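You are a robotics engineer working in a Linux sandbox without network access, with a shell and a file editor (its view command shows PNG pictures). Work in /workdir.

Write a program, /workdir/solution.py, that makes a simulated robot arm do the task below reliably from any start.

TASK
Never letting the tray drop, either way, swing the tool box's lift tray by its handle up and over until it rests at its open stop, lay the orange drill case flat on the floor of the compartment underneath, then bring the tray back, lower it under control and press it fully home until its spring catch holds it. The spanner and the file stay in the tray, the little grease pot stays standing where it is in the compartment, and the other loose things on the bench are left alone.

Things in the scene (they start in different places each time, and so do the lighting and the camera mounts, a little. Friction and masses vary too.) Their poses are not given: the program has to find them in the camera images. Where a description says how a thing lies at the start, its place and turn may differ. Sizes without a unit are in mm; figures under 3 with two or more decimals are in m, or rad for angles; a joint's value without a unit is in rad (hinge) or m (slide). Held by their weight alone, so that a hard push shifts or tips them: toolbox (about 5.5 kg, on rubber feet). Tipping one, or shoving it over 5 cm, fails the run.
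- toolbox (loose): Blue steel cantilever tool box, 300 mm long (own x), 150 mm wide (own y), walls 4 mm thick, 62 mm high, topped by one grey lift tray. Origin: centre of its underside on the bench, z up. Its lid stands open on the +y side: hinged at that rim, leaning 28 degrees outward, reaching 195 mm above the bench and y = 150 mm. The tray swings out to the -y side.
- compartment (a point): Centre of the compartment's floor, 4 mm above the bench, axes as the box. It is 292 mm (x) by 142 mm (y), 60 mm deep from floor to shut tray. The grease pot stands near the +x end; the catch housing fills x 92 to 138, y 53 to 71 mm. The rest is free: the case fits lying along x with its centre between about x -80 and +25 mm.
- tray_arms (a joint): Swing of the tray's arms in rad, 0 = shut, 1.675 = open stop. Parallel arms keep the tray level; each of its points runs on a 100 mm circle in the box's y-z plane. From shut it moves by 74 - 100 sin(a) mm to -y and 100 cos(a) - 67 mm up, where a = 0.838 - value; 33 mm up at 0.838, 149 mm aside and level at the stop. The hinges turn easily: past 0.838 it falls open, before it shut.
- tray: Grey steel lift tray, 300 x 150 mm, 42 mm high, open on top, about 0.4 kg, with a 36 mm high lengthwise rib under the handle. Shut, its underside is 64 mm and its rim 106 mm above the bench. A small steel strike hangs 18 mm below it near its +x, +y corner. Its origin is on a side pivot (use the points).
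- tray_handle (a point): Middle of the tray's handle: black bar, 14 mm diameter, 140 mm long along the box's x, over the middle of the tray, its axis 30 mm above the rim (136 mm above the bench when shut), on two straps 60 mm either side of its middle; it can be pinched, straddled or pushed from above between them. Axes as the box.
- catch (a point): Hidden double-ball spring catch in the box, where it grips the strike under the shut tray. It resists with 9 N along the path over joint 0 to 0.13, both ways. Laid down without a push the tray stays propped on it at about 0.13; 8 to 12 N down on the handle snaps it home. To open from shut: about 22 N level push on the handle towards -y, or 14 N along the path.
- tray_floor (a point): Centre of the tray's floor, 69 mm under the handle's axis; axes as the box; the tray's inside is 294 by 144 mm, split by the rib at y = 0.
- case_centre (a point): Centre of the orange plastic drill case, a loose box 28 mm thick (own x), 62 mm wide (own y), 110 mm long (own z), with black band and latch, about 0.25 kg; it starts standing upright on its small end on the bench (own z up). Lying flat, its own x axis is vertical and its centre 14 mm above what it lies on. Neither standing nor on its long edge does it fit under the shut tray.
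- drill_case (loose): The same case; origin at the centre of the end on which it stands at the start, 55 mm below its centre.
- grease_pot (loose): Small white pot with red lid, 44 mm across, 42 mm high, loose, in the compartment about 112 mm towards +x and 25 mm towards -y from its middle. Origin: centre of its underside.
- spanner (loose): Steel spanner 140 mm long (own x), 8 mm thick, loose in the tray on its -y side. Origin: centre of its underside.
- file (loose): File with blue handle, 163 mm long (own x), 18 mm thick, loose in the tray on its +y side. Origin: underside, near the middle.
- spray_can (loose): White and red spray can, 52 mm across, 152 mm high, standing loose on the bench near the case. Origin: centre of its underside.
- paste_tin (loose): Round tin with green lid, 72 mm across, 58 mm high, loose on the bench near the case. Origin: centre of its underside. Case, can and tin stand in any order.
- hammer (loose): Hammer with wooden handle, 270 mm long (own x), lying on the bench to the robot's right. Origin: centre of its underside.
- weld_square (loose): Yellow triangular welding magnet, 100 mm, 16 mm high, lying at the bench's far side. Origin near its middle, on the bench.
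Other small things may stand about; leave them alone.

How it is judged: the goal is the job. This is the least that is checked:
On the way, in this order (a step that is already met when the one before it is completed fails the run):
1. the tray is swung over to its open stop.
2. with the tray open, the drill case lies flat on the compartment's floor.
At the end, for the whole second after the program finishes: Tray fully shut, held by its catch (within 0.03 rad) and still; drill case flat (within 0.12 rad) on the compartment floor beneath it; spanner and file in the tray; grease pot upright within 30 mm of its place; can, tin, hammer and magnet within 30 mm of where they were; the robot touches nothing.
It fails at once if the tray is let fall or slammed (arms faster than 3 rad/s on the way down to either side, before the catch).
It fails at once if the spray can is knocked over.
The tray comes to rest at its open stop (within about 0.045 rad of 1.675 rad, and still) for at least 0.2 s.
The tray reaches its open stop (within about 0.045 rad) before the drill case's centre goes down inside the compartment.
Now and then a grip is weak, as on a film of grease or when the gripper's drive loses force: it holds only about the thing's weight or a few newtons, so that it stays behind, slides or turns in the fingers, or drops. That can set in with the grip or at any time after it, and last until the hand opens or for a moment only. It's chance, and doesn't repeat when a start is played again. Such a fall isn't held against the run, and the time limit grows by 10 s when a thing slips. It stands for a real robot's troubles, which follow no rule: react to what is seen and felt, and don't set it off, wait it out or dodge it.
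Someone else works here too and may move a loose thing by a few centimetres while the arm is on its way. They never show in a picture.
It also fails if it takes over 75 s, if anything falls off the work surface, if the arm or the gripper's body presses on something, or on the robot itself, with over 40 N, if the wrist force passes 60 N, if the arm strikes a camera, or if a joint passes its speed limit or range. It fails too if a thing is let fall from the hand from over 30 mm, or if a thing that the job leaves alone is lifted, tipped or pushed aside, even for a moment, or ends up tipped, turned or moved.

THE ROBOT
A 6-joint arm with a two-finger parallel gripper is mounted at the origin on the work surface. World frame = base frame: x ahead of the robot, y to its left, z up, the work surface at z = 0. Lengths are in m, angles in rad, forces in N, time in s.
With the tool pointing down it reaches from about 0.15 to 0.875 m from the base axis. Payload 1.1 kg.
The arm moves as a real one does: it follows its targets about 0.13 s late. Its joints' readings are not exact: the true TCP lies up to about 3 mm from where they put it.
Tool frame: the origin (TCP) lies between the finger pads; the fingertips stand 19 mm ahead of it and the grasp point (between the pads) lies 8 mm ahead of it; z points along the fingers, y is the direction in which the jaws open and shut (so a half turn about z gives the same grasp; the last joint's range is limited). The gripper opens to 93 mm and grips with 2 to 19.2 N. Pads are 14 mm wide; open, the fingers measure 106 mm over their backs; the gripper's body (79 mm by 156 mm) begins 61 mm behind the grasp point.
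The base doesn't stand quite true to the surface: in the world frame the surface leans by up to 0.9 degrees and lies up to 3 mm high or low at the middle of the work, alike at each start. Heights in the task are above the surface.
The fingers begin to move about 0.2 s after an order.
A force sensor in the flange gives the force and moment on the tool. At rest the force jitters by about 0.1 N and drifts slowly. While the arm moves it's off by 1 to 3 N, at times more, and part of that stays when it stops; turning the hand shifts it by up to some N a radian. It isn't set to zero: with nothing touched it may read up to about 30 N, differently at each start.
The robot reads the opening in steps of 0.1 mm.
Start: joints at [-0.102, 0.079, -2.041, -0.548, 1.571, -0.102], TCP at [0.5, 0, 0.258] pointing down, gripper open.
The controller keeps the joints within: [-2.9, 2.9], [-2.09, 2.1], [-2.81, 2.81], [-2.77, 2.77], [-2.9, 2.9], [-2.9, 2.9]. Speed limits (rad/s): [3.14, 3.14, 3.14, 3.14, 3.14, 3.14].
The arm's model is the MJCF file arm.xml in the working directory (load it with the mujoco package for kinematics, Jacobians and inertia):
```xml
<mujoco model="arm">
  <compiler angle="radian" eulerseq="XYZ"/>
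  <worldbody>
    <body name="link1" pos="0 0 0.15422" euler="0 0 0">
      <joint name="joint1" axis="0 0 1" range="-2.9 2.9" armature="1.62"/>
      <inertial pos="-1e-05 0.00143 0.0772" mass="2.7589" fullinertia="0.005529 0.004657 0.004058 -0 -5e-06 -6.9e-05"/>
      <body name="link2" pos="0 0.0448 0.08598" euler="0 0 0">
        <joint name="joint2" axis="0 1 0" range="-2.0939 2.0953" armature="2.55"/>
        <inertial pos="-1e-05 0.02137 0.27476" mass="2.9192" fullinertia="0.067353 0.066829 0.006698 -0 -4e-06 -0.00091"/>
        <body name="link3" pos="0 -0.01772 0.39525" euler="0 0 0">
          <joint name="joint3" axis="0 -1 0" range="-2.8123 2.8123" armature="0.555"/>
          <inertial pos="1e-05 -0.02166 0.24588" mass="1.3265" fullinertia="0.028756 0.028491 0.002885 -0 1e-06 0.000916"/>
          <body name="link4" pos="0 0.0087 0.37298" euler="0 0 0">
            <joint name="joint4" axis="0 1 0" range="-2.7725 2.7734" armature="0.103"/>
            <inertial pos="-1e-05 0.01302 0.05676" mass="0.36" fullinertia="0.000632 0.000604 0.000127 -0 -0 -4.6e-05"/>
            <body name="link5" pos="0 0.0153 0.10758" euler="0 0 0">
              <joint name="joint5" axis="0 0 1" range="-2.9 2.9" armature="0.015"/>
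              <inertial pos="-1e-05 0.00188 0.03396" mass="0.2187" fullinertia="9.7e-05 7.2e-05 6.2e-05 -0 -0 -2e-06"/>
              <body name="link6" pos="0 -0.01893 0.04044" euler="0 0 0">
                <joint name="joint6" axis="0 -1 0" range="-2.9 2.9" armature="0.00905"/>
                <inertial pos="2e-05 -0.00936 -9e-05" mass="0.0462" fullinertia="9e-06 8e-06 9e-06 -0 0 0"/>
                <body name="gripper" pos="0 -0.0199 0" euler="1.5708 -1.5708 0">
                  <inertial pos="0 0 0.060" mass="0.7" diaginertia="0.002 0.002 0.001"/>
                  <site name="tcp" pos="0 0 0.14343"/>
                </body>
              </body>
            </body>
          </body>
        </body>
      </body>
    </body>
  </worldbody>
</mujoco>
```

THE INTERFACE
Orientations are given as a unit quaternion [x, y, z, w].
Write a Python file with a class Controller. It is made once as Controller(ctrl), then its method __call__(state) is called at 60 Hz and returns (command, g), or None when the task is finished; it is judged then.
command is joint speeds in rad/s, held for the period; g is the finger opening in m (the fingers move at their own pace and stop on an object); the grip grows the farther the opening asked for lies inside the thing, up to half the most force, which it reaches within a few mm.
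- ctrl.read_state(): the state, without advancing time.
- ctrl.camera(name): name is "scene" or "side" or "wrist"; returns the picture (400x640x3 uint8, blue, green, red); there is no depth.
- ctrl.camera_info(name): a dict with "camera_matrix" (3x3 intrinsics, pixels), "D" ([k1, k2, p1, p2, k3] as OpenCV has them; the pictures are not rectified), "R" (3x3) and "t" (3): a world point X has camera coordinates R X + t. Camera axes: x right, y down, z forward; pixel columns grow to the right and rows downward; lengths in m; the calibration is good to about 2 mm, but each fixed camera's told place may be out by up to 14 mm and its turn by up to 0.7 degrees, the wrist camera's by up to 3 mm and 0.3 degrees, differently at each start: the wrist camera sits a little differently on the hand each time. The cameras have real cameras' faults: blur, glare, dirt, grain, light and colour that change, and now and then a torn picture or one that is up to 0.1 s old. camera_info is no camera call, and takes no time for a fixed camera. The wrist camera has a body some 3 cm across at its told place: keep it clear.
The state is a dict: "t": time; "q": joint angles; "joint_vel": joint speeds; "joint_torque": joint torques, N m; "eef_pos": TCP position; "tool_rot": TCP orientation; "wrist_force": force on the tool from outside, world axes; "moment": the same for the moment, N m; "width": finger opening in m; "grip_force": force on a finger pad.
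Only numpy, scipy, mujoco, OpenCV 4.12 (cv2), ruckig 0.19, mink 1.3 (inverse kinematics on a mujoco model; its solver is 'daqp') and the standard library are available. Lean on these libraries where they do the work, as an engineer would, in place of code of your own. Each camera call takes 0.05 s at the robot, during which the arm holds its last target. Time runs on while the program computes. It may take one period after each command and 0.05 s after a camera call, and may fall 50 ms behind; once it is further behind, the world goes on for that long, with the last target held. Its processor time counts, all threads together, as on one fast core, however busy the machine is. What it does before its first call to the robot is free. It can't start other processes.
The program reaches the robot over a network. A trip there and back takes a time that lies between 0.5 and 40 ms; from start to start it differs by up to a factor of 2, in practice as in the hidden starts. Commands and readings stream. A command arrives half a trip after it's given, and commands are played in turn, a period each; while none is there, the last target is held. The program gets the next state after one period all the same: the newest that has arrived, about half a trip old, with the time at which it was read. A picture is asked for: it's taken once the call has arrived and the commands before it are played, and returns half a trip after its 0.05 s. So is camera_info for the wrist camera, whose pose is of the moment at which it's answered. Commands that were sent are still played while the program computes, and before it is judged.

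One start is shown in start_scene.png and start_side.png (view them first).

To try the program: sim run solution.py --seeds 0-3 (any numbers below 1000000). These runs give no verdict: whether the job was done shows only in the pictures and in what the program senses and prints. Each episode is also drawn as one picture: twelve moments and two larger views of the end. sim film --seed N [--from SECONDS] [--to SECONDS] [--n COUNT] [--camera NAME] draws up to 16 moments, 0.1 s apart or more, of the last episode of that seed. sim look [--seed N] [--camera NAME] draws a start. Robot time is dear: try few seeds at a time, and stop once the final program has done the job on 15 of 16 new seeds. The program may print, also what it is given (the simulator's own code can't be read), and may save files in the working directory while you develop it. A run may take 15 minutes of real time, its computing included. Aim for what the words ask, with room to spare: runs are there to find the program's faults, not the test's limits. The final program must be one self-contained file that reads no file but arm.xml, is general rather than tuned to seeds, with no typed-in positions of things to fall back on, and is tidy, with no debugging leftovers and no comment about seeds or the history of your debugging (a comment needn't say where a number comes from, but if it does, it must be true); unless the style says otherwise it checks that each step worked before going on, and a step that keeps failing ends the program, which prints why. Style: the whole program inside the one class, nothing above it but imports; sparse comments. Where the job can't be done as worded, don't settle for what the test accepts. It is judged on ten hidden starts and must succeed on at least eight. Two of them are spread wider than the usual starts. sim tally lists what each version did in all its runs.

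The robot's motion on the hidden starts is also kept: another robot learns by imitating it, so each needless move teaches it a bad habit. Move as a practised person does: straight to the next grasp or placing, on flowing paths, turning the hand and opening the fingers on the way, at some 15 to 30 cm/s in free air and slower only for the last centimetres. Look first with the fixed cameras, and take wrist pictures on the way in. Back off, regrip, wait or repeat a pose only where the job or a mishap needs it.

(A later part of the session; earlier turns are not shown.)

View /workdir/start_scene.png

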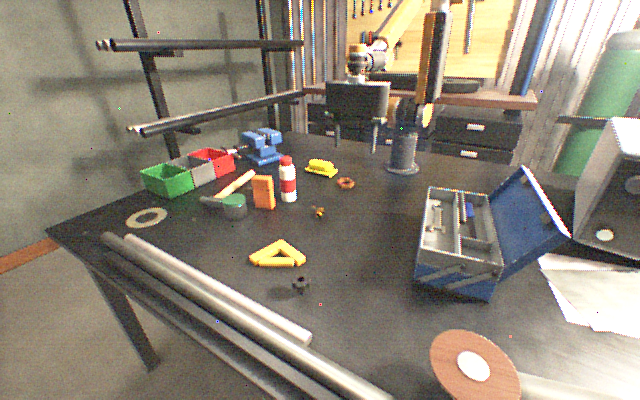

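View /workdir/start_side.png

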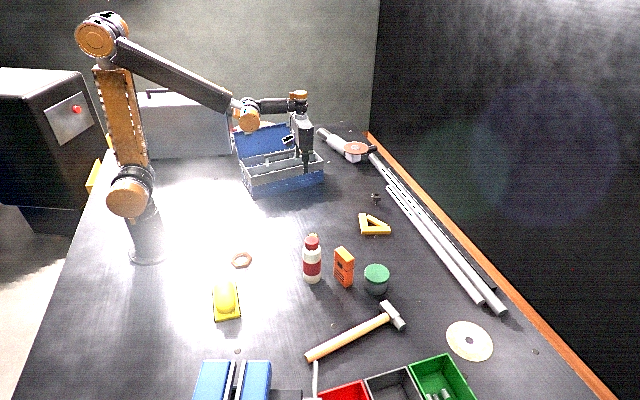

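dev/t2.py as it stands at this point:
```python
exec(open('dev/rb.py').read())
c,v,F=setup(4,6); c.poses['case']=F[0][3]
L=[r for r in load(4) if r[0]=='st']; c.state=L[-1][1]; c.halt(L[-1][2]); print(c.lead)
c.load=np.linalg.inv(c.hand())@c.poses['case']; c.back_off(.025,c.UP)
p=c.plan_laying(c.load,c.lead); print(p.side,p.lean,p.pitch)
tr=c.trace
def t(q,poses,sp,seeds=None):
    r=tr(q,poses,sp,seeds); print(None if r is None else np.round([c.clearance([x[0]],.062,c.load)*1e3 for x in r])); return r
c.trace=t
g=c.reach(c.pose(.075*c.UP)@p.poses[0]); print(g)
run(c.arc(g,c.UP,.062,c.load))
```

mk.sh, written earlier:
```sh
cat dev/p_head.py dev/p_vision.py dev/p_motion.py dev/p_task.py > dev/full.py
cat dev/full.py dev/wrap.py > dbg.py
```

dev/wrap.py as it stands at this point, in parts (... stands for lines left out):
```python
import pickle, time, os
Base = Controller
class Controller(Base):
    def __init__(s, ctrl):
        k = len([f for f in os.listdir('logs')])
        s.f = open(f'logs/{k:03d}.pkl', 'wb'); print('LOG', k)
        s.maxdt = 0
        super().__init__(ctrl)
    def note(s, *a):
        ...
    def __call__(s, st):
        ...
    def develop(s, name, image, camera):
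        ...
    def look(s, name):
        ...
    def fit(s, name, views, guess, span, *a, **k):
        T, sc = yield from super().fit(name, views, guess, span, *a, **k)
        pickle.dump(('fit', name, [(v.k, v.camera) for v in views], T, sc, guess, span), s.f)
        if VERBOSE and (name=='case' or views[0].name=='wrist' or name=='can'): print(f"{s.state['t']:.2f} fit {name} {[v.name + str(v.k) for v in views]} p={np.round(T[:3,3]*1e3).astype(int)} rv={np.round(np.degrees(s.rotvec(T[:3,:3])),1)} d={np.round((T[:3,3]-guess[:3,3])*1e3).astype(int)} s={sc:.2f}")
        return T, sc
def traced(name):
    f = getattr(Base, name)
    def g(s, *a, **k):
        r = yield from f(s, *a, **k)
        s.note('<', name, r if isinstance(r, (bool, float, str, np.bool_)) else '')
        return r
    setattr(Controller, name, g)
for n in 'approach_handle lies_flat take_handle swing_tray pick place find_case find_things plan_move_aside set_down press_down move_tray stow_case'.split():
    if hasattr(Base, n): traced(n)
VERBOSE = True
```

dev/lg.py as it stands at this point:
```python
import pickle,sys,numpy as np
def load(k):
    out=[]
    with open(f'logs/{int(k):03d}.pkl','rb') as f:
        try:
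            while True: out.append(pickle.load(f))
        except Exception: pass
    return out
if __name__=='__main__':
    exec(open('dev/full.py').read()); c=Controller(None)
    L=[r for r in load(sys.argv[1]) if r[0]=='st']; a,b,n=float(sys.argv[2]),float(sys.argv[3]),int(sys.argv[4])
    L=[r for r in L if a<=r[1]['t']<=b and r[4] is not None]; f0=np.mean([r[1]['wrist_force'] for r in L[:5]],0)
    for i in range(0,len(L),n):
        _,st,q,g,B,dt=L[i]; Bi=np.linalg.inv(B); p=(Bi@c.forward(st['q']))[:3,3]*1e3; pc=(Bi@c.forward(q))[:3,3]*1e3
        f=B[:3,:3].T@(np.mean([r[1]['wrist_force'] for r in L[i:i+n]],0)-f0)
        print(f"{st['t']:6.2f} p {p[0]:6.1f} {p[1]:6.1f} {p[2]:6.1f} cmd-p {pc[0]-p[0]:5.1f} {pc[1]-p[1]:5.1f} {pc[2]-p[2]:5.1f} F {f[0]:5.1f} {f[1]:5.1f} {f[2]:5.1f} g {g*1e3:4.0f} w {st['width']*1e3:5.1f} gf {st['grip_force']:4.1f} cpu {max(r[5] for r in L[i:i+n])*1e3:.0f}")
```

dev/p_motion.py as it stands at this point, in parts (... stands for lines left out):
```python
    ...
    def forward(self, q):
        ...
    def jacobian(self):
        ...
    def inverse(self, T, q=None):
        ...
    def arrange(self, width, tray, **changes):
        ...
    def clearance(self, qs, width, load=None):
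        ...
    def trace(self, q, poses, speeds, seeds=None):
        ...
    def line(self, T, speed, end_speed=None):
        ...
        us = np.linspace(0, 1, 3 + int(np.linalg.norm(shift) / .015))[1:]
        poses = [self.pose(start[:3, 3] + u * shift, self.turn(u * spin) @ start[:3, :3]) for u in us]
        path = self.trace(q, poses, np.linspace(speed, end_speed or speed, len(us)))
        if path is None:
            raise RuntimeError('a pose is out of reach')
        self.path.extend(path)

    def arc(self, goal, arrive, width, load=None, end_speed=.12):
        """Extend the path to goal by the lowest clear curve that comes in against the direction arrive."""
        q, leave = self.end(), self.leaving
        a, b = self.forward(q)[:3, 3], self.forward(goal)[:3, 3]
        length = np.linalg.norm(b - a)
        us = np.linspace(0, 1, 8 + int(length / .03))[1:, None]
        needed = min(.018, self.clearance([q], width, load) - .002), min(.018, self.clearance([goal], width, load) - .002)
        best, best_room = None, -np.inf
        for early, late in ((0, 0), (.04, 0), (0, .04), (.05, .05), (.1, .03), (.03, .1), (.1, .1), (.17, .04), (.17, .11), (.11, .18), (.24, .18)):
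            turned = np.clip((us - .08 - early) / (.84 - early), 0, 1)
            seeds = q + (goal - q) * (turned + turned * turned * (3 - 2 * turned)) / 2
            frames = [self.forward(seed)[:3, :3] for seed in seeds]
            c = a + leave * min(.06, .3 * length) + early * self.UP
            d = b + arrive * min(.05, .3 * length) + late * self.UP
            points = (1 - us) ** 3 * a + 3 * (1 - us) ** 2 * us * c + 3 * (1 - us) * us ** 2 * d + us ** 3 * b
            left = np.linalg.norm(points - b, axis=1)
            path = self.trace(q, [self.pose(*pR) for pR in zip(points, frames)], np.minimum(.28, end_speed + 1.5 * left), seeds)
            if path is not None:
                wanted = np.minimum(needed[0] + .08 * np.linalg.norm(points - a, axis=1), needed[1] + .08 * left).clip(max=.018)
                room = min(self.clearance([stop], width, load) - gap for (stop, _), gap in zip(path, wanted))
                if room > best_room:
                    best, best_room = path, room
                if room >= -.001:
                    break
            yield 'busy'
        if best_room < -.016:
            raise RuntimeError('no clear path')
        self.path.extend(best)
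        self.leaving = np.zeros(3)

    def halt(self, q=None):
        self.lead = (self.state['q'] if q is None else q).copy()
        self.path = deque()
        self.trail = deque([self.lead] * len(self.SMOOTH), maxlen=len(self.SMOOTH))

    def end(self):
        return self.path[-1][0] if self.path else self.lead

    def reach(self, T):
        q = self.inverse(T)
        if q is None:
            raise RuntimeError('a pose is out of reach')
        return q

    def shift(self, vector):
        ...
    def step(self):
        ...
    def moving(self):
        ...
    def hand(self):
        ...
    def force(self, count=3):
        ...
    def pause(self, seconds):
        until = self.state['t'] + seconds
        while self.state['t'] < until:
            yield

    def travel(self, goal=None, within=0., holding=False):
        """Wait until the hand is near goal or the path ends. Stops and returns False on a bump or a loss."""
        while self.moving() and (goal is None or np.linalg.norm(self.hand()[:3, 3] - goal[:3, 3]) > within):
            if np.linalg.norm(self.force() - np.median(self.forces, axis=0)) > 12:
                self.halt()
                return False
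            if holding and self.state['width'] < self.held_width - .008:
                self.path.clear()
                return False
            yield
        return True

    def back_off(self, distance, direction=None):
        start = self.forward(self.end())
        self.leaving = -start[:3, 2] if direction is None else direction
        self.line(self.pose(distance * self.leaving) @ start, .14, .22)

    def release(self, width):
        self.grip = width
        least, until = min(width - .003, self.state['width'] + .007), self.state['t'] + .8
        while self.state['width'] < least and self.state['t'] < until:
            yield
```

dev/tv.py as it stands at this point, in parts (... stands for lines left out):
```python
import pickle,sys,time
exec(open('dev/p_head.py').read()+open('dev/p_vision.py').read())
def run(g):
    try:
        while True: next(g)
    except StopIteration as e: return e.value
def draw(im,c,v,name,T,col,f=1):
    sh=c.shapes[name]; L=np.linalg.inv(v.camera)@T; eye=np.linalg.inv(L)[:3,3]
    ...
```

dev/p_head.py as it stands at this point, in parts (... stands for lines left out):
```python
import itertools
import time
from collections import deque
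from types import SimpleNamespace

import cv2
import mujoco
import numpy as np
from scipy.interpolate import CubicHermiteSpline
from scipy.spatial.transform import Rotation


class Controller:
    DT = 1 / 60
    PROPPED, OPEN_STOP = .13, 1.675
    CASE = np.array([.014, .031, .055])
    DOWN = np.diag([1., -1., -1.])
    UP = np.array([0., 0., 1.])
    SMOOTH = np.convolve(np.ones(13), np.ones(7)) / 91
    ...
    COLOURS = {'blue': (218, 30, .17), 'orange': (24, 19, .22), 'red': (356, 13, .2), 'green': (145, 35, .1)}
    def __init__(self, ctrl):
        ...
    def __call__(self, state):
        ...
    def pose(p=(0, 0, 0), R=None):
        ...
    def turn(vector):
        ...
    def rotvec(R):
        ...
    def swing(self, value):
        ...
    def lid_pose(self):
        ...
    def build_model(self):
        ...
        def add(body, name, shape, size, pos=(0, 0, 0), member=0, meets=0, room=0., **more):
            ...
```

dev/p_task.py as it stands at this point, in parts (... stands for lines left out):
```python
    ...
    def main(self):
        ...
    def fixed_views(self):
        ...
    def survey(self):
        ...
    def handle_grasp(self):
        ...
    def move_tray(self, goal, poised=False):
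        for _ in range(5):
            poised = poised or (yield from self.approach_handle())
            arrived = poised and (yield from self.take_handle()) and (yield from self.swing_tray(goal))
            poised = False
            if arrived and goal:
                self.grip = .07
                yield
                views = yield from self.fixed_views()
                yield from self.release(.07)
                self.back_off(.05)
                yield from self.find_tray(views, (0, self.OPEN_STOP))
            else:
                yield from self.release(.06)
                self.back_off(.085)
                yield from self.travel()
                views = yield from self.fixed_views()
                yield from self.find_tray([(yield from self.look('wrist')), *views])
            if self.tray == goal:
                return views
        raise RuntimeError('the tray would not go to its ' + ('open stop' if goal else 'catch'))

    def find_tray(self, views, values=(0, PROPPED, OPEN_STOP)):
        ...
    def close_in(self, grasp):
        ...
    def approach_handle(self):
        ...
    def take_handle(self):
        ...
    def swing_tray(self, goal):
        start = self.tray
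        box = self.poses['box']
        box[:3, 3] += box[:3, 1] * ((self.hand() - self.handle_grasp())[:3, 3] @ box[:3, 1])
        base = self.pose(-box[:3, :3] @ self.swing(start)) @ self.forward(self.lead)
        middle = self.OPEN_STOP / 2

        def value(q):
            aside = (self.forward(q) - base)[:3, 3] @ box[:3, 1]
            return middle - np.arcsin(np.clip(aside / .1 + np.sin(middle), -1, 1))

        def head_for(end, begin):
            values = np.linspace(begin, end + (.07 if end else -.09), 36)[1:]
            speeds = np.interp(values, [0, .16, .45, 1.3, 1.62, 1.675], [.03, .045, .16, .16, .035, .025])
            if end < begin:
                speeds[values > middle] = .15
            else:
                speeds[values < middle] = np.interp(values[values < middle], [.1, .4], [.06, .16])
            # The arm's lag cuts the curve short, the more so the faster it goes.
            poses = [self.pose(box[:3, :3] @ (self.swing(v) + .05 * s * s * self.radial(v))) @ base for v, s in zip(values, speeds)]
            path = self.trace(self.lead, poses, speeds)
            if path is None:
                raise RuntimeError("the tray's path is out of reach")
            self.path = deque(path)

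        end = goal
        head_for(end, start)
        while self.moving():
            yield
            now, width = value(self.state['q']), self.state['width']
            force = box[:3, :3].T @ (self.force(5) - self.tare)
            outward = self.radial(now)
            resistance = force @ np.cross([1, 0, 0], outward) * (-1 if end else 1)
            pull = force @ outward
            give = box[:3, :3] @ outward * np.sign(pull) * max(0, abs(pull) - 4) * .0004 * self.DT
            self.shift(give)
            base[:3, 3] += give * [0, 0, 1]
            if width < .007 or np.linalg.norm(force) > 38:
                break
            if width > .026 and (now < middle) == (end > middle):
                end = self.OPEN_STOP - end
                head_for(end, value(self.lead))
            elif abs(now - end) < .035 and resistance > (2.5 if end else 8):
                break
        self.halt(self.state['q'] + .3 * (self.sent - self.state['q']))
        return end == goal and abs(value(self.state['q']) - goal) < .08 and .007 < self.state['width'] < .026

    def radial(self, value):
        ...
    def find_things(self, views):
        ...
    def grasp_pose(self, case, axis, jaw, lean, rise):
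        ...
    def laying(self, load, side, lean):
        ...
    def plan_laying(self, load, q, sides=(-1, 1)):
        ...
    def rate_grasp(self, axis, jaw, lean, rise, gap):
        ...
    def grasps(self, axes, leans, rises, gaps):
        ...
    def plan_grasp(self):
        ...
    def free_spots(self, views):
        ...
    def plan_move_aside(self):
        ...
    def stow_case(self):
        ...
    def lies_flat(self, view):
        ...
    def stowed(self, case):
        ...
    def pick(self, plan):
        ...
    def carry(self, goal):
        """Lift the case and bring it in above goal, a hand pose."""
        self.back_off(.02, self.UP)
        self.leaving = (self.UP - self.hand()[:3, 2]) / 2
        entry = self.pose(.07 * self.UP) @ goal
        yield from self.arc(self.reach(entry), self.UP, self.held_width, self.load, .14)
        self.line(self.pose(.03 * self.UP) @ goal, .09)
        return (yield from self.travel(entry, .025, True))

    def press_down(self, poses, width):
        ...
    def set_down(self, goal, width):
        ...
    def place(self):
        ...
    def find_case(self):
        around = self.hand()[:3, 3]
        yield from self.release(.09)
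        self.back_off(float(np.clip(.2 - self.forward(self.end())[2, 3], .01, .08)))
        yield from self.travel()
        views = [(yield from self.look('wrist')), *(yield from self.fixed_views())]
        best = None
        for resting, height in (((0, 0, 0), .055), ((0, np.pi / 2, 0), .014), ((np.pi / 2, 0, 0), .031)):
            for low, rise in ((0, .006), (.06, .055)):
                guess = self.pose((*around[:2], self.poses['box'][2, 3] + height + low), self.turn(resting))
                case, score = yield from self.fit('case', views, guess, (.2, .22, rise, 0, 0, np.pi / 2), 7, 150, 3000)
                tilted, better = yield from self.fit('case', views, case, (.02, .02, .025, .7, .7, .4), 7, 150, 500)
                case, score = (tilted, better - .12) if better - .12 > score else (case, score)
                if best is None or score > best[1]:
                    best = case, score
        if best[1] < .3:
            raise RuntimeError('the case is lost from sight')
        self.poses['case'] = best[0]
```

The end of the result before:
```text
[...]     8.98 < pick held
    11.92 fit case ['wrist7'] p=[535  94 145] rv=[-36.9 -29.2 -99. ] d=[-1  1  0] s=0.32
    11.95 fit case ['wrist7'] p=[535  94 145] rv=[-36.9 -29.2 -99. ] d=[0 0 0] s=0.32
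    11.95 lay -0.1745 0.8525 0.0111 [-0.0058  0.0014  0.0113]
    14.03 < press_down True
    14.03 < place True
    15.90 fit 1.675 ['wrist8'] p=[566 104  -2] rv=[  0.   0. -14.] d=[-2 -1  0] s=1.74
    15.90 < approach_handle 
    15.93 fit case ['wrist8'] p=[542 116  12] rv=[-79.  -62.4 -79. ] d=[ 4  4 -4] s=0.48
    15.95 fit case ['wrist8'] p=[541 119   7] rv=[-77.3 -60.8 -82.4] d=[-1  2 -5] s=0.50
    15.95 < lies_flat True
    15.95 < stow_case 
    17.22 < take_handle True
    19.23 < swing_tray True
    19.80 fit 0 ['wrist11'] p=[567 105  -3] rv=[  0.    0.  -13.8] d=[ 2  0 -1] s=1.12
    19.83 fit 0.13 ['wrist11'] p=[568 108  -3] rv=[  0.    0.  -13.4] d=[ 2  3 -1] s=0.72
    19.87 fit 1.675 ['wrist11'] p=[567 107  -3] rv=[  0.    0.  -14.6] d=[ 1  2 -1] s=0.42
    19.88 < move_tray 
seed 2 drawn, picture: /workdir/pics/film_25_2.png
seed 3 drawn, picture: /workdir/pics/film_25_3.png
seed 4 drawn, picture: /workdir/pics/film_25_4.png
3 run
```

```bash
cd /workdir; python - <<'E'
w=open('dev/wrap.py').read()
w=w.replace("""        s.f = open(f'logs/{k:03d}.pkl', 'wb'); print('LOG', k)
""","""        while True:
            try:
                s.f = open(f'logs/{k:03d}.pkl', 'xb'); break
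            except FileExistsError: k += 1
        print('LOG', k)
""")
open('dev/wrap.py','w').write(w)
E
cat > dev/pl.py <<'E'
import sys; sys.path.insert(0,'dev')
from lg import load
exec(open('dev/full.py').read()); c=Controller(None)
rows=[]
for k in sys.argv[1:]:
    A=load(k); L=[r for r in A if r[0]=='st']; t=np.array([r[1]['t'] for r in L]); P=np.array([r[1]['eef_pos'] for r in L])
    V=[]
    for r in L:
        c.forward(r[1]['q']); V.append(c.jacobian()@r[1]['joint_vel'])
    V=np.array(V); F=np.array([r[1]['wrist_force'] for r in L]); F=np.linalg.norm(F-F[0],axis=1); W=np.array([r[1]['width'] for r in L])
    im=np.full((330,1900,3),255,np.uint8); sx=1500/max(22,t[-1])
    for s in range(int(t[-1])+1): cv2.line(im,(int(s*sx),0),(int(s*sx),320),(225,225,225)); cv2.putText(im,str(s),(int(s*sx),329),0,.35,(0,0,0))
    for y in range(4): cv2.line(im,(0,320-y*90),(1500,320-y*90),(200,200,200))
    for y,col in ((np.linalg.norm(V[:,:3],axis=1)*900,(0,0,0)),(np.linalg.norm(V[:,3:],axis=1)*90,(200,0,200)),(P[:,2]*900,(255,100,0)),(F*9,(0,0,255)),(W*900,(0,170,0))):
        cv2.polylines(im,[np.c_[t*sx,320-y].astype(np.int32)],False,col,1,16)
    cv2.polylines(im,[np.c_[1750+P[:,1]*450,320-P[:,2]*450].astype(np.int32)],False,(0,0,0),1,16)
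    cv2.polylines(im,[np.c_[1750+P[:,1]*450,(P[:,0]-.33)*450].astype(np.int32)],False,(255,0,0),1,16)
    cv2.putText(im,k,(5,15),0,.6,(0,0,0)); rows.append(im)
    print(k,'max cpu',np.round(sorted(r[5] for r in L)[-5:],3))
cv2.imwrite('v.png',np.vstack(rows))
E
sh dev/mk.sh; python dev/pl.py 6 1; python dev/lg.py 6 2.9 5.3 4;  python dev/lg.py 6 22.3 25 4
```

View /workdir/v.png

View /workdir/pics/film_25_3.png

```text
6 max cpu [0.023 0.025 0.027 0.03  0.03 ]
1 max cpu [0.018 0.018 0.019 0.025 0.028]
  2.91 p   -9.1   -0.1  129.9 cmd-p  -0.9   0.1  -0.9 F   0.0   0.0   0.0 g    0 w  37.2 gf  0.0 cpu 0
  2.98 p   -9.1   -0.1  129.9 cmd-p  -0.9   0.1  -0.9 F   0.0  -0.4  -0.2 g    0 w  18.2 gf  0.0 cpu 3
  3.04 p   -9.1   -0.0  129.9 cmd-p  -0.9  -0.1  -0.8 F   0.1  -1.0  -0.4 g    0 w  12.8 gf  9.6 cpu 0
  3.11 p   -9.1   -0.0  129.9 cmd-p  -0.9  -0.6  -0.2 F   0.2  -0.8  -0.6 g    0 w  12.8 gf  9.6 cpu 0
  3.17 p   -9.1   -0.0  129.9 cmd-p  -0.9  -2.0   1.2 F   0.3  -0.7  -0.3 g    0 w  12.8 gf  9.6 cpu 0
  3.24 p   -9.2   -0.0  129.9 cmd-p  -0.8  -4.2   3.6 F   4.2   1.0  -2.3 g    0 w  12.8 gf  9.6 cpu 1
  3.31 p   -9.4   -0.2  130.2 cmd-p  -0.6  -7.2   6.3 F  10.3   3.2  -8.9 g    0 w  12.8 gf  9.6 cpu 0
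  3.38 p   -9.6   -1.2  131.4 cmd-p  -0.4 -10.2   8.6 F  14.6   6.2 -14.7 g    0 w  12.8 gf  9.6 cpu 0
  3.44 p   -9.7   -3.0  133.3 cmd-p  -0.2 -13.7  10.7 F  12.6   7.4 -11.3 g    0 w  12.8 gf  9.6 cpu 1
  3.51 p   -9.5   -6.7  136.7 cmd-p  -0.4 -16.6  11.7 F   3.5   5.9  -1.4 g    0 w  12.8 gf  9.6 cpu 0
  3.58 p   -9.6  -11.8  141.2 cmd-p  -0.3 -19.6  11.7 F   3.0   6.2  -1.4 g    0 w  12.8 gf  9.6 cpu 0
  3.64 p   -9.7  -17.8  145.6 cmd-p  -0.2 -23.0  11.2 F   1.0   7.2   1.1 g    0 w  12.8 gf  9.6 cpu 0
  3.71 p   -9.7  -25.0  150.2 cmd-p  -0.2 -25.8   9.7 F  -2.2   8.7   4.9 g    0 w  12.8 gf  9.6 cpu 0
  3.77 p   -9.7  -33.6  154.5 cmd-p  -0.2 -27.6   7.4 F  -5.6   8.9   8.3 g    0 w  12.8 gf  9.6 cpu 0
  3.84 p   -9.7  -43.3  158.2 cmd-p  -0.2 -28.5   4.7 F -10.1   8.2  11.4 g    0 w  12.8 gf  9.6 cpu 0
  3.91 p   -9.7  -54.0  161.1 cmd-p  -0.2 -28.3   1.7 F -12.4   6.6  15.0 g    0 w  12.8 gf  9.6 cpu 0
  3.98 p   -9.8  -65.3  162.9 cmd-p  -0.1 -27.4  -1.1 F -11.0   2.4  11.9 g    0 w  12.8 gf  9.6 cpu 2
  4.04 p  -10.1  -76.7  163.6 cmd-p   0.2 -26.3  -4.1 F  -7.1   0.8   6.6 g    0 w  12.8 gf  9.6 cpu 0
  4.11 p  -10.3  -87.7  162.9 cmd-p   0.4 -24.9  -6.7 F  -5.2   0.0   4.8 g    0 w  12.8 gf  9.6 cpu 0
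  4.17 p  -10.4  -98.5  160.9 cmd-p   0.5 -22.6  -8.7 F  -4.2  -0.6   3.8 g    0 w  12.8 gf  9.6 cpu 1
  4.24 p  -10.4 -108.7  157.9 cmd-p   0.5 -19.3  -9.8 F  -3.5  -2.1   3.2 g    0 w  12.8 gf  9.6 cpu 0
  4.31 p  -10.5 -117.9  154.1 cmd-p   0.6 -15.4  -9.7 F  -3.5  -3.7   1.9 g    0 w  12.8 gf  9.6 cpu 1
  4.38 p  -10.6 -125.6  150.1 cmd-p   0.6 -11.5  -8.8 F  -3.4  -3.6   2.0 g    0 w  12.8 gf  9.6 cpu 1
  4.44 p  -10.6 -131.7  146.2 cmd-p   0.6  -8.3  -7.4 F  -3.1  -3.7   1.9 g    0 w  12.8 gf  9.6 cpu 1
  4.51 p  -10.6 -136.4  142.9 cmd-p   0.7  -5.9  -6.1 F  -2.6  -3.8   0.8 g    0 w  12.8 gf  9.6 cpu 0
  4.58 p  -10.6 -139.8  140.1 cmd-p   0.7  -4.2  -5.0 F  -2.0  -4.1   0.9 g    0 w  12.8 gf  9.6 cpu 1
  4.64 p  -10.6 -142.4  137.8 cmd-p   0.7  -3.1  -4.2 F  -2.0  -4.1   0.5 g    0 w  12.8 gf  9.6 cpu 1
  4.71 p  -10.6 -144.4  135.9 cmd-p   0.7  -2.4  -3.7 F  -1.8  -4.2  -0.1 g    0 w  12.8 gf  9.6 cpu 0
  4.78 p  -10.6 -146.0  134.3 cmd-p   0.7  -1.9  -3.4 F  -1.9  -4.3  -0.2 g    0 w  12.8 gf  9.6 cpu 1
  4.84 p  -10.6 -147.5  132.9 cmd-p   0.7  -1.6  -3.2 F  -1.7  -3.9  -0.4 g    0 w  12.8 gf  9.6 cpu 1
  4.91 p  -10.6 -148.7  131.5 cmd-p   0.7  -1.5  -3.2 F  -5.1  -1.9   4.4 g    0 w  12.8 gf  9.6 cpu 0
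  4.97 p  -10.3 -149.3  130.8 cmd-p   0.1  -0.5  -1.0 F -12.8   3.8  14.1 g   70 w  12.8 gf  9.6 cpu 16
  5.17 p  -10.0 -149.4  130.5 cmd-p  -0.2  -0.4  -0.7 F  -7.3   3.2   8.0 g   70 w  12.8 gf  9.6 cpu 12
  5.23 p   -9.9 -149.4  130.3 cmd-p  -0.2  -0.4  -0.5 F  -0.0   0.4  -0.5 g   70 w  17.6 gf  0.0 cpu 14
  5.30 p   -9.9 -149.4  130.2 cmd-p  -0.2  -0.4   0.1 F   0.0   0.5  -0.4 g   70 w  33.3 gf  0.0 cpu 13
 22.31 p   -9.3 -148.9  129.9 cmd-p  -0.7   0.3  -0.9 F  -0.0   0.0   0.0 g    0 w  53.6 gf  0.0 cpu 1
 22.38 p   -9.2 -148.9  129.9 cmd-p  -0.8   0.3  -0.9 F   0.0  -0.2  -0.1 g    0 w  37.2 gf  0.0 cpu 0
 22.44 p   -9.2 -148.9  129.9 cmd-p  -0.8   0.3  -0.9 F  -2.4   5.1   2.7 g    0 w  18.2 gf  0.0 cpu 4
 22.51 p   -9.1 -148.2  129.7 cmd-p  -0.9  -0.1  -0.3 F  -2.0   4.6   4.0 g    0 w  12.8 gf  9.5 cpu 1
 22.57 p   -9.1 -148.2  129.7 cmd-p  -0.9   1.6   1.8 F  -2.0   3.7   3.7 g    0 w  12.8 gf  9.5 cpu 1
 22.64 p   -9.1 -148.1  129.8 cmd-p  -0.8   5.5   5.8 F   3.1  -0.2  -2.6 g    0 w  12.8 gf  9.5 cpu 1
 22.71 p   -9.4 -147.5  130.6 cmd-p  -0.5  11.3  10.6 F   8.3  -2.6  -6.9 g    0 w  12.8 gf  9.7 cpu 0
 22.77 p   -9.4 -144.6  133.5 cmd-p  -0.5  16.4  13.4 F   6.8  -2.7  -7.2 g    0 w  12.8 gf  9.7 cpu 1
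 22.84 p   -9.4 -139.5  138.3 cmd-p  -0.5  19.9  13.6 F   5.7  -3.0  -7.0 g    0 w  12.8 gf  9.7 cpu 2
 22.91 p   -9.4 -132.5  143.8 cmd-p  -0.5  22.0  12.1 F   4.9  -3.1  -4.4 g    0 w  12.8 gf  9.7 cpu 1
 22.98 p   -9.4 -124.4  149.0 cmd-p  -0.5  23.3  10.0 F   4.8  -3.4  -5.4 g    0 w  12.8 gf  9.7 cpu 2
 23.04 p   -9.4 -115.6  153.5 cmd-p  -0.6  24.2   7.7 F   3.6  -2.5  -5.0 g    0 w  12.8 gf  9.6 cpu 0
 23.11 p   -9.3 -106.0  157.3 cmd-p  -0.6  24.7   5.1 F   3.5  -3.0  -4.4 g    0 w  12.8 gf  9.6 cpu 1
 23.18 p   -9.3  -95.9  160.1 cmd-p  -0.6  24.9   2.5 F   3.7  -2.7  -3.9 g    0 w  12.8 gf  9.6 cpu 1
 23.24 p   -9.2  -85.5  161.9 cmd-p  -0.7  24.9  -0.2 F   3.9  -2.1  -4.6 g    0 w  12.8 gf  9.6 cpu 1
 23.31 p   -9.2  -74.9  162.6 cmd-p  -0.7  24.6  -2.8 F   5.8  -3.0  -4.8 g    0 w  12.8 gf  9.6 cpu 1
 23.38 p   -9.1  -64.2  162.1 cmd-p  -0.8  23.6  -5.3 F   7.6  -2.6  -7.7 g    0 w  12.8 gf  9.7 cpu 1
 23.44 p   -9.2  -53.9  160.7 cmd-p  -0.7  21.6  -7.4 F  12.6  -3.5 -14.6 g    0 w  12.8 gf  9.8 cpu 0
 23.51 p   -9.2  -44.3  158.3 cmd-p  -0.8  18.7  -8.8 F  12.7  -4.3 -14.3 g    0 w  12.8 gf  9.8 cpu 0
 23.57 p   -9.1  -35.9  155.3 cmd-p  -0.9  15.2  -9.1 F  12.3  -4.4 -13.1 g    0 w  12.8 gf  9.8 cpu 0
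 23.64 p   -8.9  -28.8  152.0 cmd-p  -1.1  11.8  -8.7 F  10.8  -4.0 -10.8 g    0 w  12.8 gf  9.7 cpu 1
 23.71 p   -8.8  -23.2  148.9 cmd-p  -1.2   9.0  -8.0 F  10.2  -3.4  -9.5 g    0 w  12.8 gf  9.7 cpu 1
 23.77 p   -8.7  -18.8  146.1 cmd-p  -1.3   7.0  -7.2 F   9.4  -2.6  -8.4 g    0 w  12.8 gf  9.7 cpu 0
 23.84 p   -8.6  -15.5  143.8 cmd-p  -1.4   5.7  -6.7 F   9.0  -1.6  -7.4 g    0 w  12.8 gf  9.7 cpu 0
 23.91 p   -8.5  -12.8  141.8 cmd-p  -1.5   4.9  -6.5 F   8.5  -1.6  -6.7 g    0 w  12.8 gf  9.7 cpu 0
 23.98 p   -8.5  -10.5  139.9 cmd-p  -1.6   4.3  -6.3 F   8.3  -1.8  -6.7 g    0 w  12.8 gf  9.6 cpu 1
 24.04 p   -8.4   -8.4  138.2 cmd-p  -1.6   3.9  -6.2 F   6.6  -2.6  -4.1 g    0 w  12.8 gf  9.6 cpu 0
 24.11 p   -8.3   -7.2  137.0 cmd-p  -1.8   4.1  -6.5 F   0.7  -4.7   2.1 g    0 w  12.8 gf  9.6 cpu 1
 24.18 p   -8.2   -6.2  136.0 cmd-p  -1.9   4.5  -7.0 F  -0.6  -5.1   4.2 g    0 w  12.8 gf  9.5 cpu 0
 24.24 p   -8.2   -4.6  134.5 cmd-p  -1.9   4.3  -7.0 F   3.5  -2.7  -0.2 g    0 w  12.8 gf  9.6 cpu 0
 24.31 p   -8.3   -2.0  132.1 cmd-p  -1.8   3.1  -6.1 F  11.1  -0.2  -8.6 g    0 w  12.8 gf  9.7 cpu 0
 24.38 p   -8.3    0.4  129.5 cmd-p  -1.7   2.0  -5.1 F   8.0  -0.7  -3.0 g    0 w  12.8 gf  9.7 cpu 1
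 24.44 p   -8.0    1.2  128.4 cmd-p  -2.1   2.4  -5.4 F  -3.3  -4.5  10.6 g    0 w  12.8 gf  9.5 cpu 1
 24.51 p   -7.8    1.2  128.2 cmd-p  -0.7   0.8  -1.7 F  -8.2  -6.6  16.7 g   60 w  12.8 gf  9.6 cpu 0
 24.57 p   -7.6    1.3  128.1 cmd-p  -0.9   0.8  -1.5 F -10.3  -6.6  17.5 g   60 w  12.8 gf  9.6 cpu 0
 24.64 p   -7.6    1.3  128.1 cmd-p  -0.9   0.8  -1.6 F  -9.1  -6.3  14.8 g   60 w  12.8 gf  9.6 cpu 0
 24.71 p   -7.6    1.2  128.2 cmd-p  -0.9   0.8  -1.7 F  -1.9  -2.7   4.0 g   60 w  12.8 gf  9.6 cpu 0
 24.77 p   -8.3    2.8  127.2 cmd-p   0.0   0.0   0.0 F   0.1  -0.4  -0.5 g   60 w  22.8 gf  0.0 cpu 27
```

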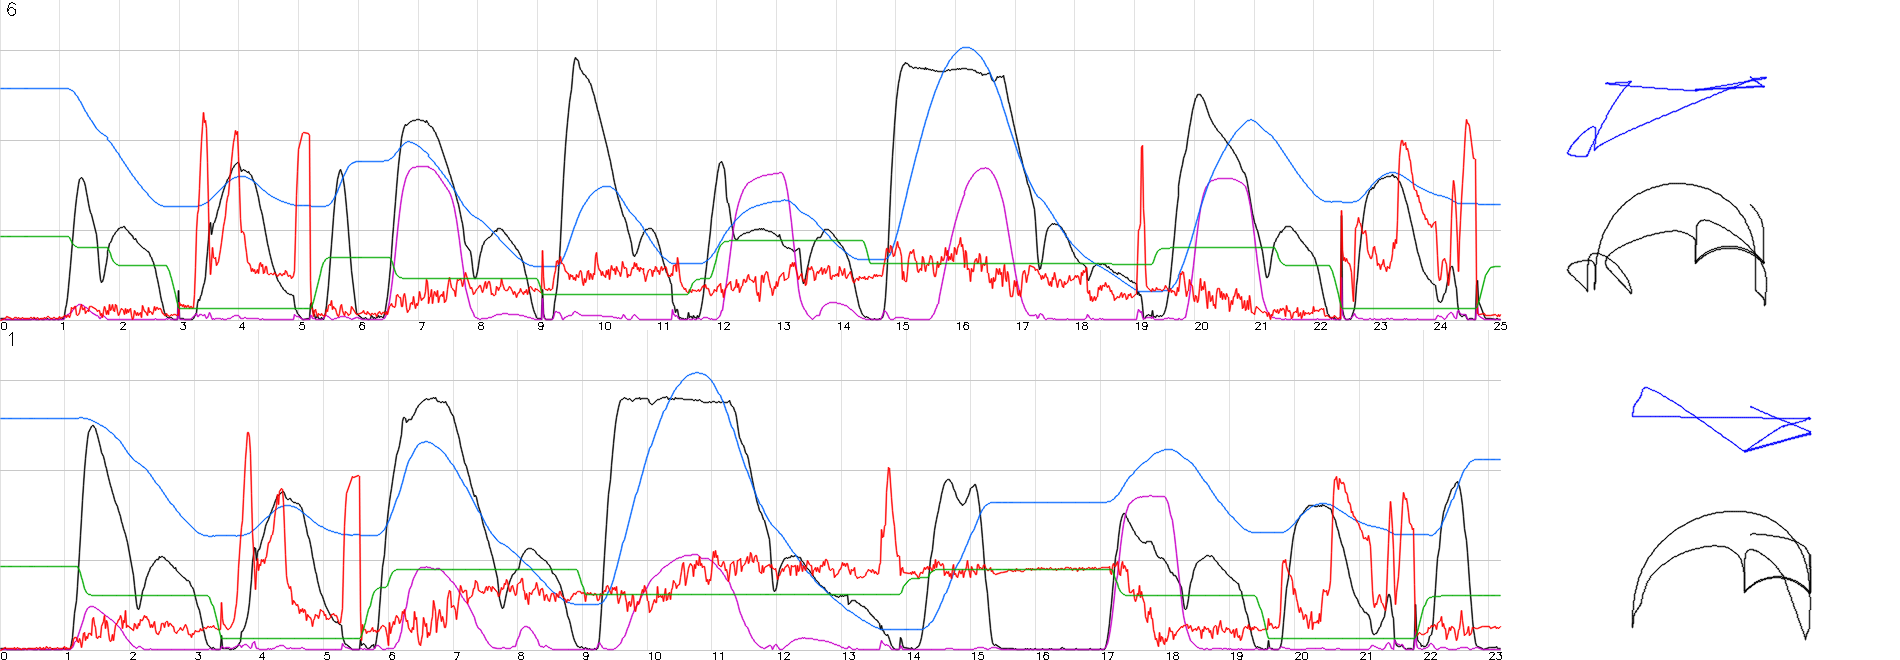

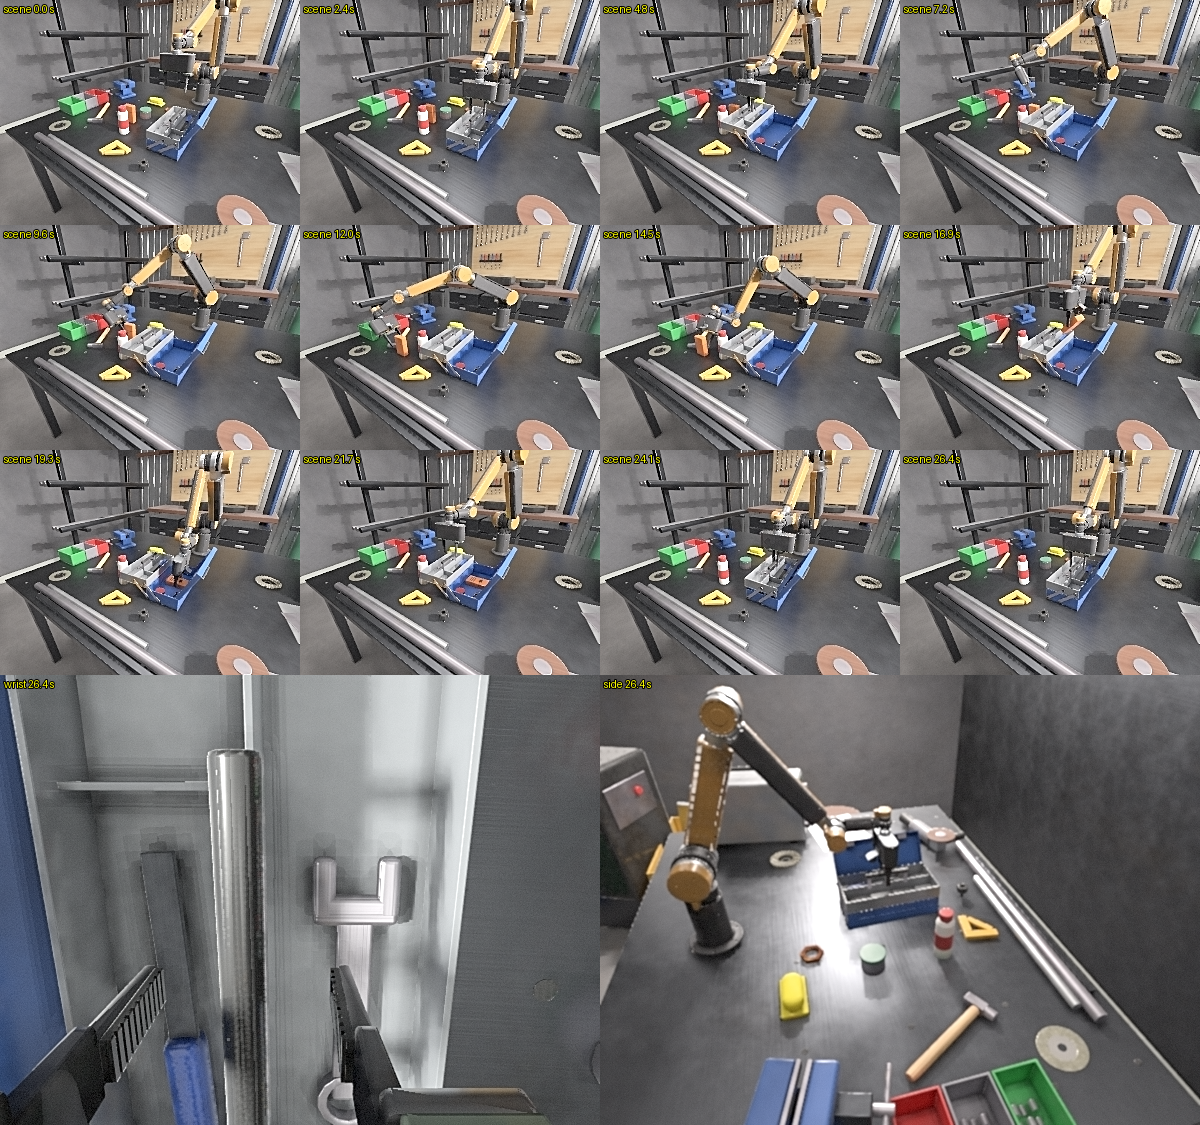

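```bash
cd /workdir; python - <<'E'
m=open('dev/p_motion.py').read()
a=m.index("    def arc("); b=m.index("    def halt(")
m=m[:a]+'''    def arc(self, goal, arrive, width, load=None, end_speed=.12):
        """Extend the path to goal by the lowest clear curve that comes in against the direction arrive."""
        q = self.end()
        a, b = self.forward(q)[:3, 3], self.forward(goal)[:3, 3]
        length = np.linalg.norm(b - a)
        c, d = a + self.leaving * min(.05, .3 * length), b + arrive * min(.04, .3 * length)
        at_start, at_goal = (self.clearance([stop], width, load) - .002 for stop in (q, goal))
        best, best_room = None, -np.inf
        for lift, delay in ((None, .08), *itertools.product((.015, .035, .055, .08, .11, .15), (.1, .3))):
            knots = [a, c, d, b]
            if lift:
                top = max(c[2], d[2]) + lift
                knots[2:2] = [(*(c + u * (d - c))[:2], top) for u in (.04, .3, .7, .96)]
            curve = BSpline(np.r_[[0] * 3, np.linspace(0, 1, len(knots) - 2), [1] * 3], knots, 3)(np.linspace(0, 1, 80))
            gone = np.r_[0, np.cumsum(np.linalg.norm(np.diff(curve, axis=0), axis=1) + 1e-9)]
            us = np.linspace(0, 1, 8 + int(gone[-1] / .035))[1:]
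            points, left = make_interp_spline(gone / gone[-1], curve, 1)(us), gone[-1] * (1 - us)
            turned = np.clip((us - delay) / (.92 - delay), 0, 1)[:, None]
            seeds = q + (goal - q) * (turned + turned * turned * (3 - 2 * turned)) / 2
            poses = [self.pose(point, self.forward(seed)[:3, :3]) for point, seed in zip(points, seeds)]
            path = self.trace(q, poses, np.minimum(.28, end_speed + 1.5 * left), seeds)
            yield 'busy'
            if path is None:
                continue
            wanted = np.minimum(at_start + .08 * gone[-1] * us, at_goal + .08 * left).clip(max=.018)
            room = 1
            for (stop, _), gap in zip(path, wanted):
                room = min(room, self.clearance([stop], width, load) - gap)
                if room < best_room:
                    break
            if room > best_room + .001:
                best, best_room = path, room
            if best_room > -.002:
                break
        if best_room < -.016:
            raise RuntimeError('there is no clear path')
        self.path.extend(best)
        self.leaving = np.zeros(3)

'''+m[b:]
m=m.replace("    def back_off(self, distance, direction=None):","    def back_off(self, distance, direction=None, speed=.14):").replace("@ start, .14, .22)","@ start, speed, 1.5 * speed)")
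m=m.replace("""self.state['t'] < until:
            yield

""","""self.state['t'] < until:
            yield

""")
m=m.rstrip('\n')+"""
        self.forces = deque([self.state['wrist_force']], maxlen=self.forces.maxlen)

    def come_to_rest(self):
        until = self.state['t'] + 3
        while self.moving() and self.state['t'] < until:
            yield

"""
open('dev/p_motion.py','w').write(m)
h=open('dev/p_head.py').read()
h=h.replace("import CubicHermiteSpline","import BSpline, CubicHermiteSpline, make_interp_spline")
open('dev/p_head.py','w').write(h)
t=open('dev/p_task.py').read()
t=t.replace("yield from self.travel()\n","yield from self.come_to_rest()\n")
t=t.replace("self.back_off(.02, self.UP)","self.back_off(.02, self.UP, .07)")
t=t.replace("end + (.07 if end else -.09)","end + (.035 if end else -.08)").replace("[0, .16, .45, 1.3, 1.62, 1.675], [.03, .045, .16, .16, .035, .025]","[0, .16, .45, 1.3, 1.62, 1.675], [.025, .045, .16, .16, .035, .018]")
t=t.replace("resistance > (2.5 if end else 8)","resistance > (1 if end else 7)").replace("self.force(5) - self.tare)","self.force(4) - self.tare)")
t=t.replace("self.halt(self.state['q'] + .3 * (self.sent - self.state['q']))","self.halt()")
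t=t.replace("np.interp(values[values < middle], [.1, .4], [.06, .16])","np.interp(values[values < middle], [.1, .6], [.055, .16])")
open('dev/p_task.py','w').write(t)
w=open('dev/wrap.py').read()
w=w.replace("(name=='case' or views[0].name=='wrist' or name=='can')","s.state['t']>1 and (name=='case' or views[0].name=='wrist') and name!='tin'").replace("approach_handle lies_flat take_handle","lies_flat take_handle").replace("find_things ","").replace("set_down press_down","set_down")
open('dev/wrap.py','w').write(w)
E
sh dev/mk.sh; python dev/t2.py; sim run dbg.py --seeds 5-8
```

```text
[-0.52048381  0.9740696  -1.07168135  0.01225709  1.37078347 -0.35877207]
-1 -0.17453292519943295 0.8751652132242738
[ 0.13334649  0.3987864  -2.00330675 -0.76674866  1.40852363  1.95135084]
[ 22.  16.   7.   4.  11.  25.  25.  13.  -3. -18. -16. -10. -24. -37.
 -28.  -5.   8.  -7.  -2.  11.]
[ 25.  25.  23.  18.   8.   2.   9.  25.  25.  25.  19.  21.  21.   5.
 -10.  -9.   4.  20.  24.  25.  18.  11.]
[ 25.  25.  23.  17.  10.   8.  17.  25.  25.  25.  19.  23.  16.  -1.
 -15.  -9.   4.  19.  24.  25.  18.  11.]
[25. 25. 24. 21. 15.  5.  6. 17. 25. 25. 25. 25. 25. 25. 10.  6. 13. 25.
 25. 25. 25. 18. 11.]
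[25. 25. 24. 20. 14.  8. 10. 23. 25. 25. 25. 25. 25. 18.  4.  4. 13. 25.
 25. 25. 25. 18. 11.]
[25. 25. 25. 23. 19. 16. 18. 24. 25. 25. 25. 25. 25. 25. 25. 25. 25. 25.
 25. 25. 25. 25. 18. 11.]
seed 5: ran (24.46 s)
  peaks (forces smoothed over 0.04 s; joint_speed as a share of its limit): {'wrist_N': 21.44, 'joint_speed': 0.6}
  printed:
    LOG 8
    2.45 fit 0 ['wrist3'] p=[489 254  -5] rv=[ 0.   0.  -7.3] d=[ 0  4 -4] s=1.42
    3.82 < take_handle True
    5.92 < swing_tray True
    6.22 < move_tray 
    6.33 fit case ['scene4', 'side5'] p=[ 499 -479   54] rv=[  0.    0.  -21.3] d=[30 35  0] s=0.43
    6.43 plan 1 [ 0.5567 -0.3214 -0.766 ] [ 0.6634 -0.383   0.6428] (0, 0.013) 0.0202 1.4253 False
    9.15 fit case ['wrist6'] p=[ 499 -473   55] rv=[  0.    0.  -25.4] d=[0 7 1] s=0.40
    9.17 fit can ['wrist6'] p=[ 685 -288   -1] rv=[0. 0. 0.] d=[ 15 -41   0] s=0.01
    10.32 < pick held
    14.08 fit case ['wrist7'] p=[460 266 134] rv=[ 46.1  40.2 -89. ] d=[-3  0  2] s=0.40
    14.12 fit case ['wrist7'] p=[461 266 133] rv=[ 45.9  40.1 -89. ] d=[ 1  1 -1] s=0.40
    14.12 lay 0.2618 0.621 0.0094 [0.0032 0.0026 0.0098]
    16.03 < place True
    18.19 fit 1.675 ['wrist8'] p=[489 252  -4] rv=[ 0.   0.  -7.2] d=[ 0 -2  1] s=1.75
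    18.21 fit case ['wrist8'] p=[466 259   9] rv=[-74.8 -65.6 -74.8] d=[ 6  0 -4] s=0.48
    18.23 fit case ['wrist8'] p=[465 258   8] rv=[-74.2 -64.5 -75.4] d=[-1  0 -1] s=0.51
    18.23 < lies_flat True
    18.23 < stow_case 
    19.52 < take_handle True
    21.57 < swing_tray True
    23.08 fit 0 ['wrist11'] p=[489 253  -4] rv=[ 0.   0.  -7.4] d=[ 0 -1  1] s=1.52
    23.10 fit 0.13 ['wrist11'] p=[490 256  -4] rv=[ 0.  0. -7.] d=[1 2 0] s=0.55
    23.13 fit 1.675 ['wrist11'] p=[487 254  -7] rv=[ 0.   0.  -7.7] d=[-2  0 -3] s=0.62
    23.15 < move_tray 
seed 6: ran (21.91 s)
  peaks (forces smoothed over 0.04 s; joint_speed as a share of its limit): {'wrist_N': 17.88, 'joint_speed': 0.61}
  printed:
    LOG 10
    2.18 fit 0 ['wrist3'] p=[505 190  -1] rv=[ 0.   0.  -3.9] d=[2 0 3] s=0.73
    3.48 < take_handle True
    5.58 < swing_tray True
    5.88 < move_tray 
    6.02 fit case ['scene4', 'side5'] p=[ 517 -179   51] rv=[ 0.   0.  -5.6] d=[-3  4  0] s=0.74
    6.13 plan 1 [ 0.6403 -0.056  -0.766 ] [ 0.7631 -0.0668  0.6428] (0, 0.013) 0.0202 1.4228 False
    7.70 fit case ['wrist6'] p=[ 522 -178   51] rv=[ 0.   0.  -6.8] d=[ 5  1 -1] s=0.33
    7.72 fit can ['wrist6'] p=[ 611 -243   -4] rv=[0. 0. 0.] d=[  4 -10   0] s=0.21
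    8.95 < pick held
    11.69 fit case ['wrist7'] p=[476 200 143] rv=[ 44.5  41.2 -85.8] d=[-1 -2  5] s=0.33
    11.72 fit case ['wrist7'] p=[476 200 144] rv=[ 45.2  41.8 -85.6] d=[0 0 1] s=0.37
    11.72 lay 0.0873 0.7957 0.0112 [0.0038 0.0012 0.0064]
    13.78 < place True
    15.66 fit 1.675 ['wrist8'] p=[504 189   1] rv=[ 0.   0.  -3.7] d=[-1 -3  2] s=1.66
    15.68 fit case ['wrist8'] p=[476 192  13] rv=[-72.9 -66.9 -72.9] d=[ 1 -1 -4] s=0.31
    15.69 fit case ['wrist8'] p=[476 192  13] rv=[-72.9 -66.9 -72.9] d=[0 0 0] s=0.31
    15.69 < lies_flat True
    15.69 < stow_case 
    16.96 < take_handle True
    19.04 < swing_tray True
    20.53 fit 0 ['wrist11'] p=[506 190   0] rv=[ 0.  0. -4.] d=[ 2 -1 -1] s=0.69
    20.57 fit 0.13 ['wrist11'] p=[506 194   3] rv=[ 0.   0.  -3.1] d=[2 3 2] s=0.30
    20.58 fit 1.675 ['wrist11'] p=[507 192   4] rv=[ 0.   0.  -4.3] d=[3 1 3] s=0.10
    20.60 < move_tray 
seed 7: ran (22.69 s)
  peaks (forces smoothed over 0.04 s; joint_speed as a share of its limit): {'wrist_N': 19.14, 'joint_speed': 0.6}
  printed:
    LOG 9
    2.23 fit 0 ['wrist3'] p=[541 205  -1] rv=[ 0.   0.  -9.4] d=[1 1 4] s=1.46
    3.51 < take_handle True
    5.61 < swing_tray True
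    5.91 < move_tray 
    6.01 fit case ['scene4', 'side5'] p=[ 658 -198   51] rv=[ 0.   0.  22.3] d=[ 7 -2  0] s=0.78
    6.14 plan 1 [-0.5826 -0.2717 -0.766 ] [-0.6943 -0.3237  0.6428] (0, 0.013) 0.0202 1.4622 False
    8.51 fit case ['wrist6'] p=[ 666 -197   58] rv=[ 0.   0.  25.6] d=[8 1 7] s=0.42
    8.53 fit can ['wrist6'] p=[ 475 -245   -4] rv=[0. 0. 0.] d=[ -2 -10   0] s=0.16
    9.59 < pick held
    12.43 fit case ['wrist7'] p=[516 221 145] rv=[ 32.  -38.1  76. ] d=[ 0  0 -1] s=0.42
    12.47 fit case ['wrist7'] p=[516 221 145] rv=[ 32.  -38.1  76. ] d=[0 0 0] s=0.42
    12.47 lay 0.0873 0.7703 0.0162 [0.004  0.0002 0.0129]
    14.58 < place True
    16.44 fit 1.675 ['wrist8'] p=[539 204   0] rv=[ 0.   0.  -9.1] d=[-1 -1  0] s=1.84
    16.48 fit case ['wrist8'] p=[511 208  13] rv=[-76.5 -64.3 -76.5] d=[ 0 -2 -4] s=0.40
    16.49 fit case ['wrist8'] p=[511 209  12] rv=[-76.1 -65.2 -78. ] d=[ 0  1 -2] s=0.41
    16.49 < lies_flat True
    16.49 < stow_case 
    17.77 < take_handle True
    19.82 < swing_tray True
    21.32 fit 0 ['wrist11'] p=[541 205  -2] rv=[ 0.   0.  -9.5] d=[ 1  1 -2] s=1.46
    21.33 fit 0.13 ['wrist11'] p=[540 202  -2] rv=[ 0.   0.  -9.3] d=[ 1 -2 -1] s=0.74
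    21.37 fit 1.675 ['wrist11'] p=[543 206   0] rv=[ 0.   0.  -9.2] d=[4 1 0] s=0.95
    21.38 < move_tray 
seed 8: ran (24.3 s)
  peaks (forces smoothed over 0.04 s; joint_speed as a share of its limit): {'wrist_N': 22.16, 'joint_speed': 0.59}; upsets: ['drill_case was moved 16 mm at 8.6 s']
  printed:
    LOG 7
    2.26 fit 0 ['wrist3'] p=[556 205   4] rv=[ 0.   0.  10.1] d=[-6  4 -3] s=0.95
    3.64 < take_handle True
    5.71 < swing_tray True
    6.02 < move_tray 
    6.13 fit case ['scene4', 'side5'] p=[ 557 -399   62] rv=[0. 0. 1.] d=[-12   9   0] s=0.53
    6.28 plan 1 [ 0.766   0.     -0.6428] [ 0.6428 -0.      0.766 ] (0, 0.013) 0.0219 1.2801 False
    9.10 fit case ['wrist6'] p=[ 569 -396   56] rv=[0.  0.  5.4] d=[13  3 -6] s=0.36
    9.12 fit can ['wrist6'] p=[ 467 -206    7] rv=[0. 0. 0.] d=[41 32  0] s=0.00
    10.47 < pick held
    13.79 fit case ['wrist7'] p=[527 206 139] rv=[ 46.9  55.5 -69.7] d=[1 1 2] s=0.34
    13.82 fit case ['wrist7'] p=[527 205 138] rv=[ 44.6  52.7 -70.7] d=[ 0 -1 -2] s=0.35
    13.82 lay 0.2618 0.3939 0.0093 [ 0.0014 -0.0011  0.0103]
    15.79 < place True
    17.98 fit 1.675 ['wrist8'] p=[554 204  -1] rv=[ 0.   0.  10.2] d=[-1 -2 -5] s=1.52
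    17.99 fit case ['wrist8'] p=[529 196  18] rv=[-62.  -73.6 -62. ] d=[ 3 -5 -4] s=0.42
    18.01 fit case ['wrist8'] p=[522 203   4] rv=[-59.5 -71.5 -63.1] d=[ -7   8 -14] s=0.44
    18.01 < lies_flat True
    18.01 < stow_case 
    19.36 < take_handle True
    21.46 < swing_tray True
    22.93 fit 0 ['wrist11'] p=[551 205  -1] rv=[0.  0.  9.6] d=[-3  0 -1] s=0.79
    22.96 fit 0.13 ['wrist11'] p=[556 202  -3] rv=[ 0.   0.  10.5] d=[ 2 -3 -3] s=0.20
    22.98 fit 1.675 ['wrist11'] p=[556 206  -2] rv=[0.  0.  9.9] d=[ 1  1 -1] s=0.28
    22.99 < move_tray 
seed 5 drawn, picture: /workdir/pics/film_29_5.png
seed 6 drawn, picture: /workdir/pics/film_29_6.png
seed 7 drawn, picture: /workdir/pics/film_29_7.png
seed 8 drawn, picture: /workdir/pics/film_29_8.png
4 run
```

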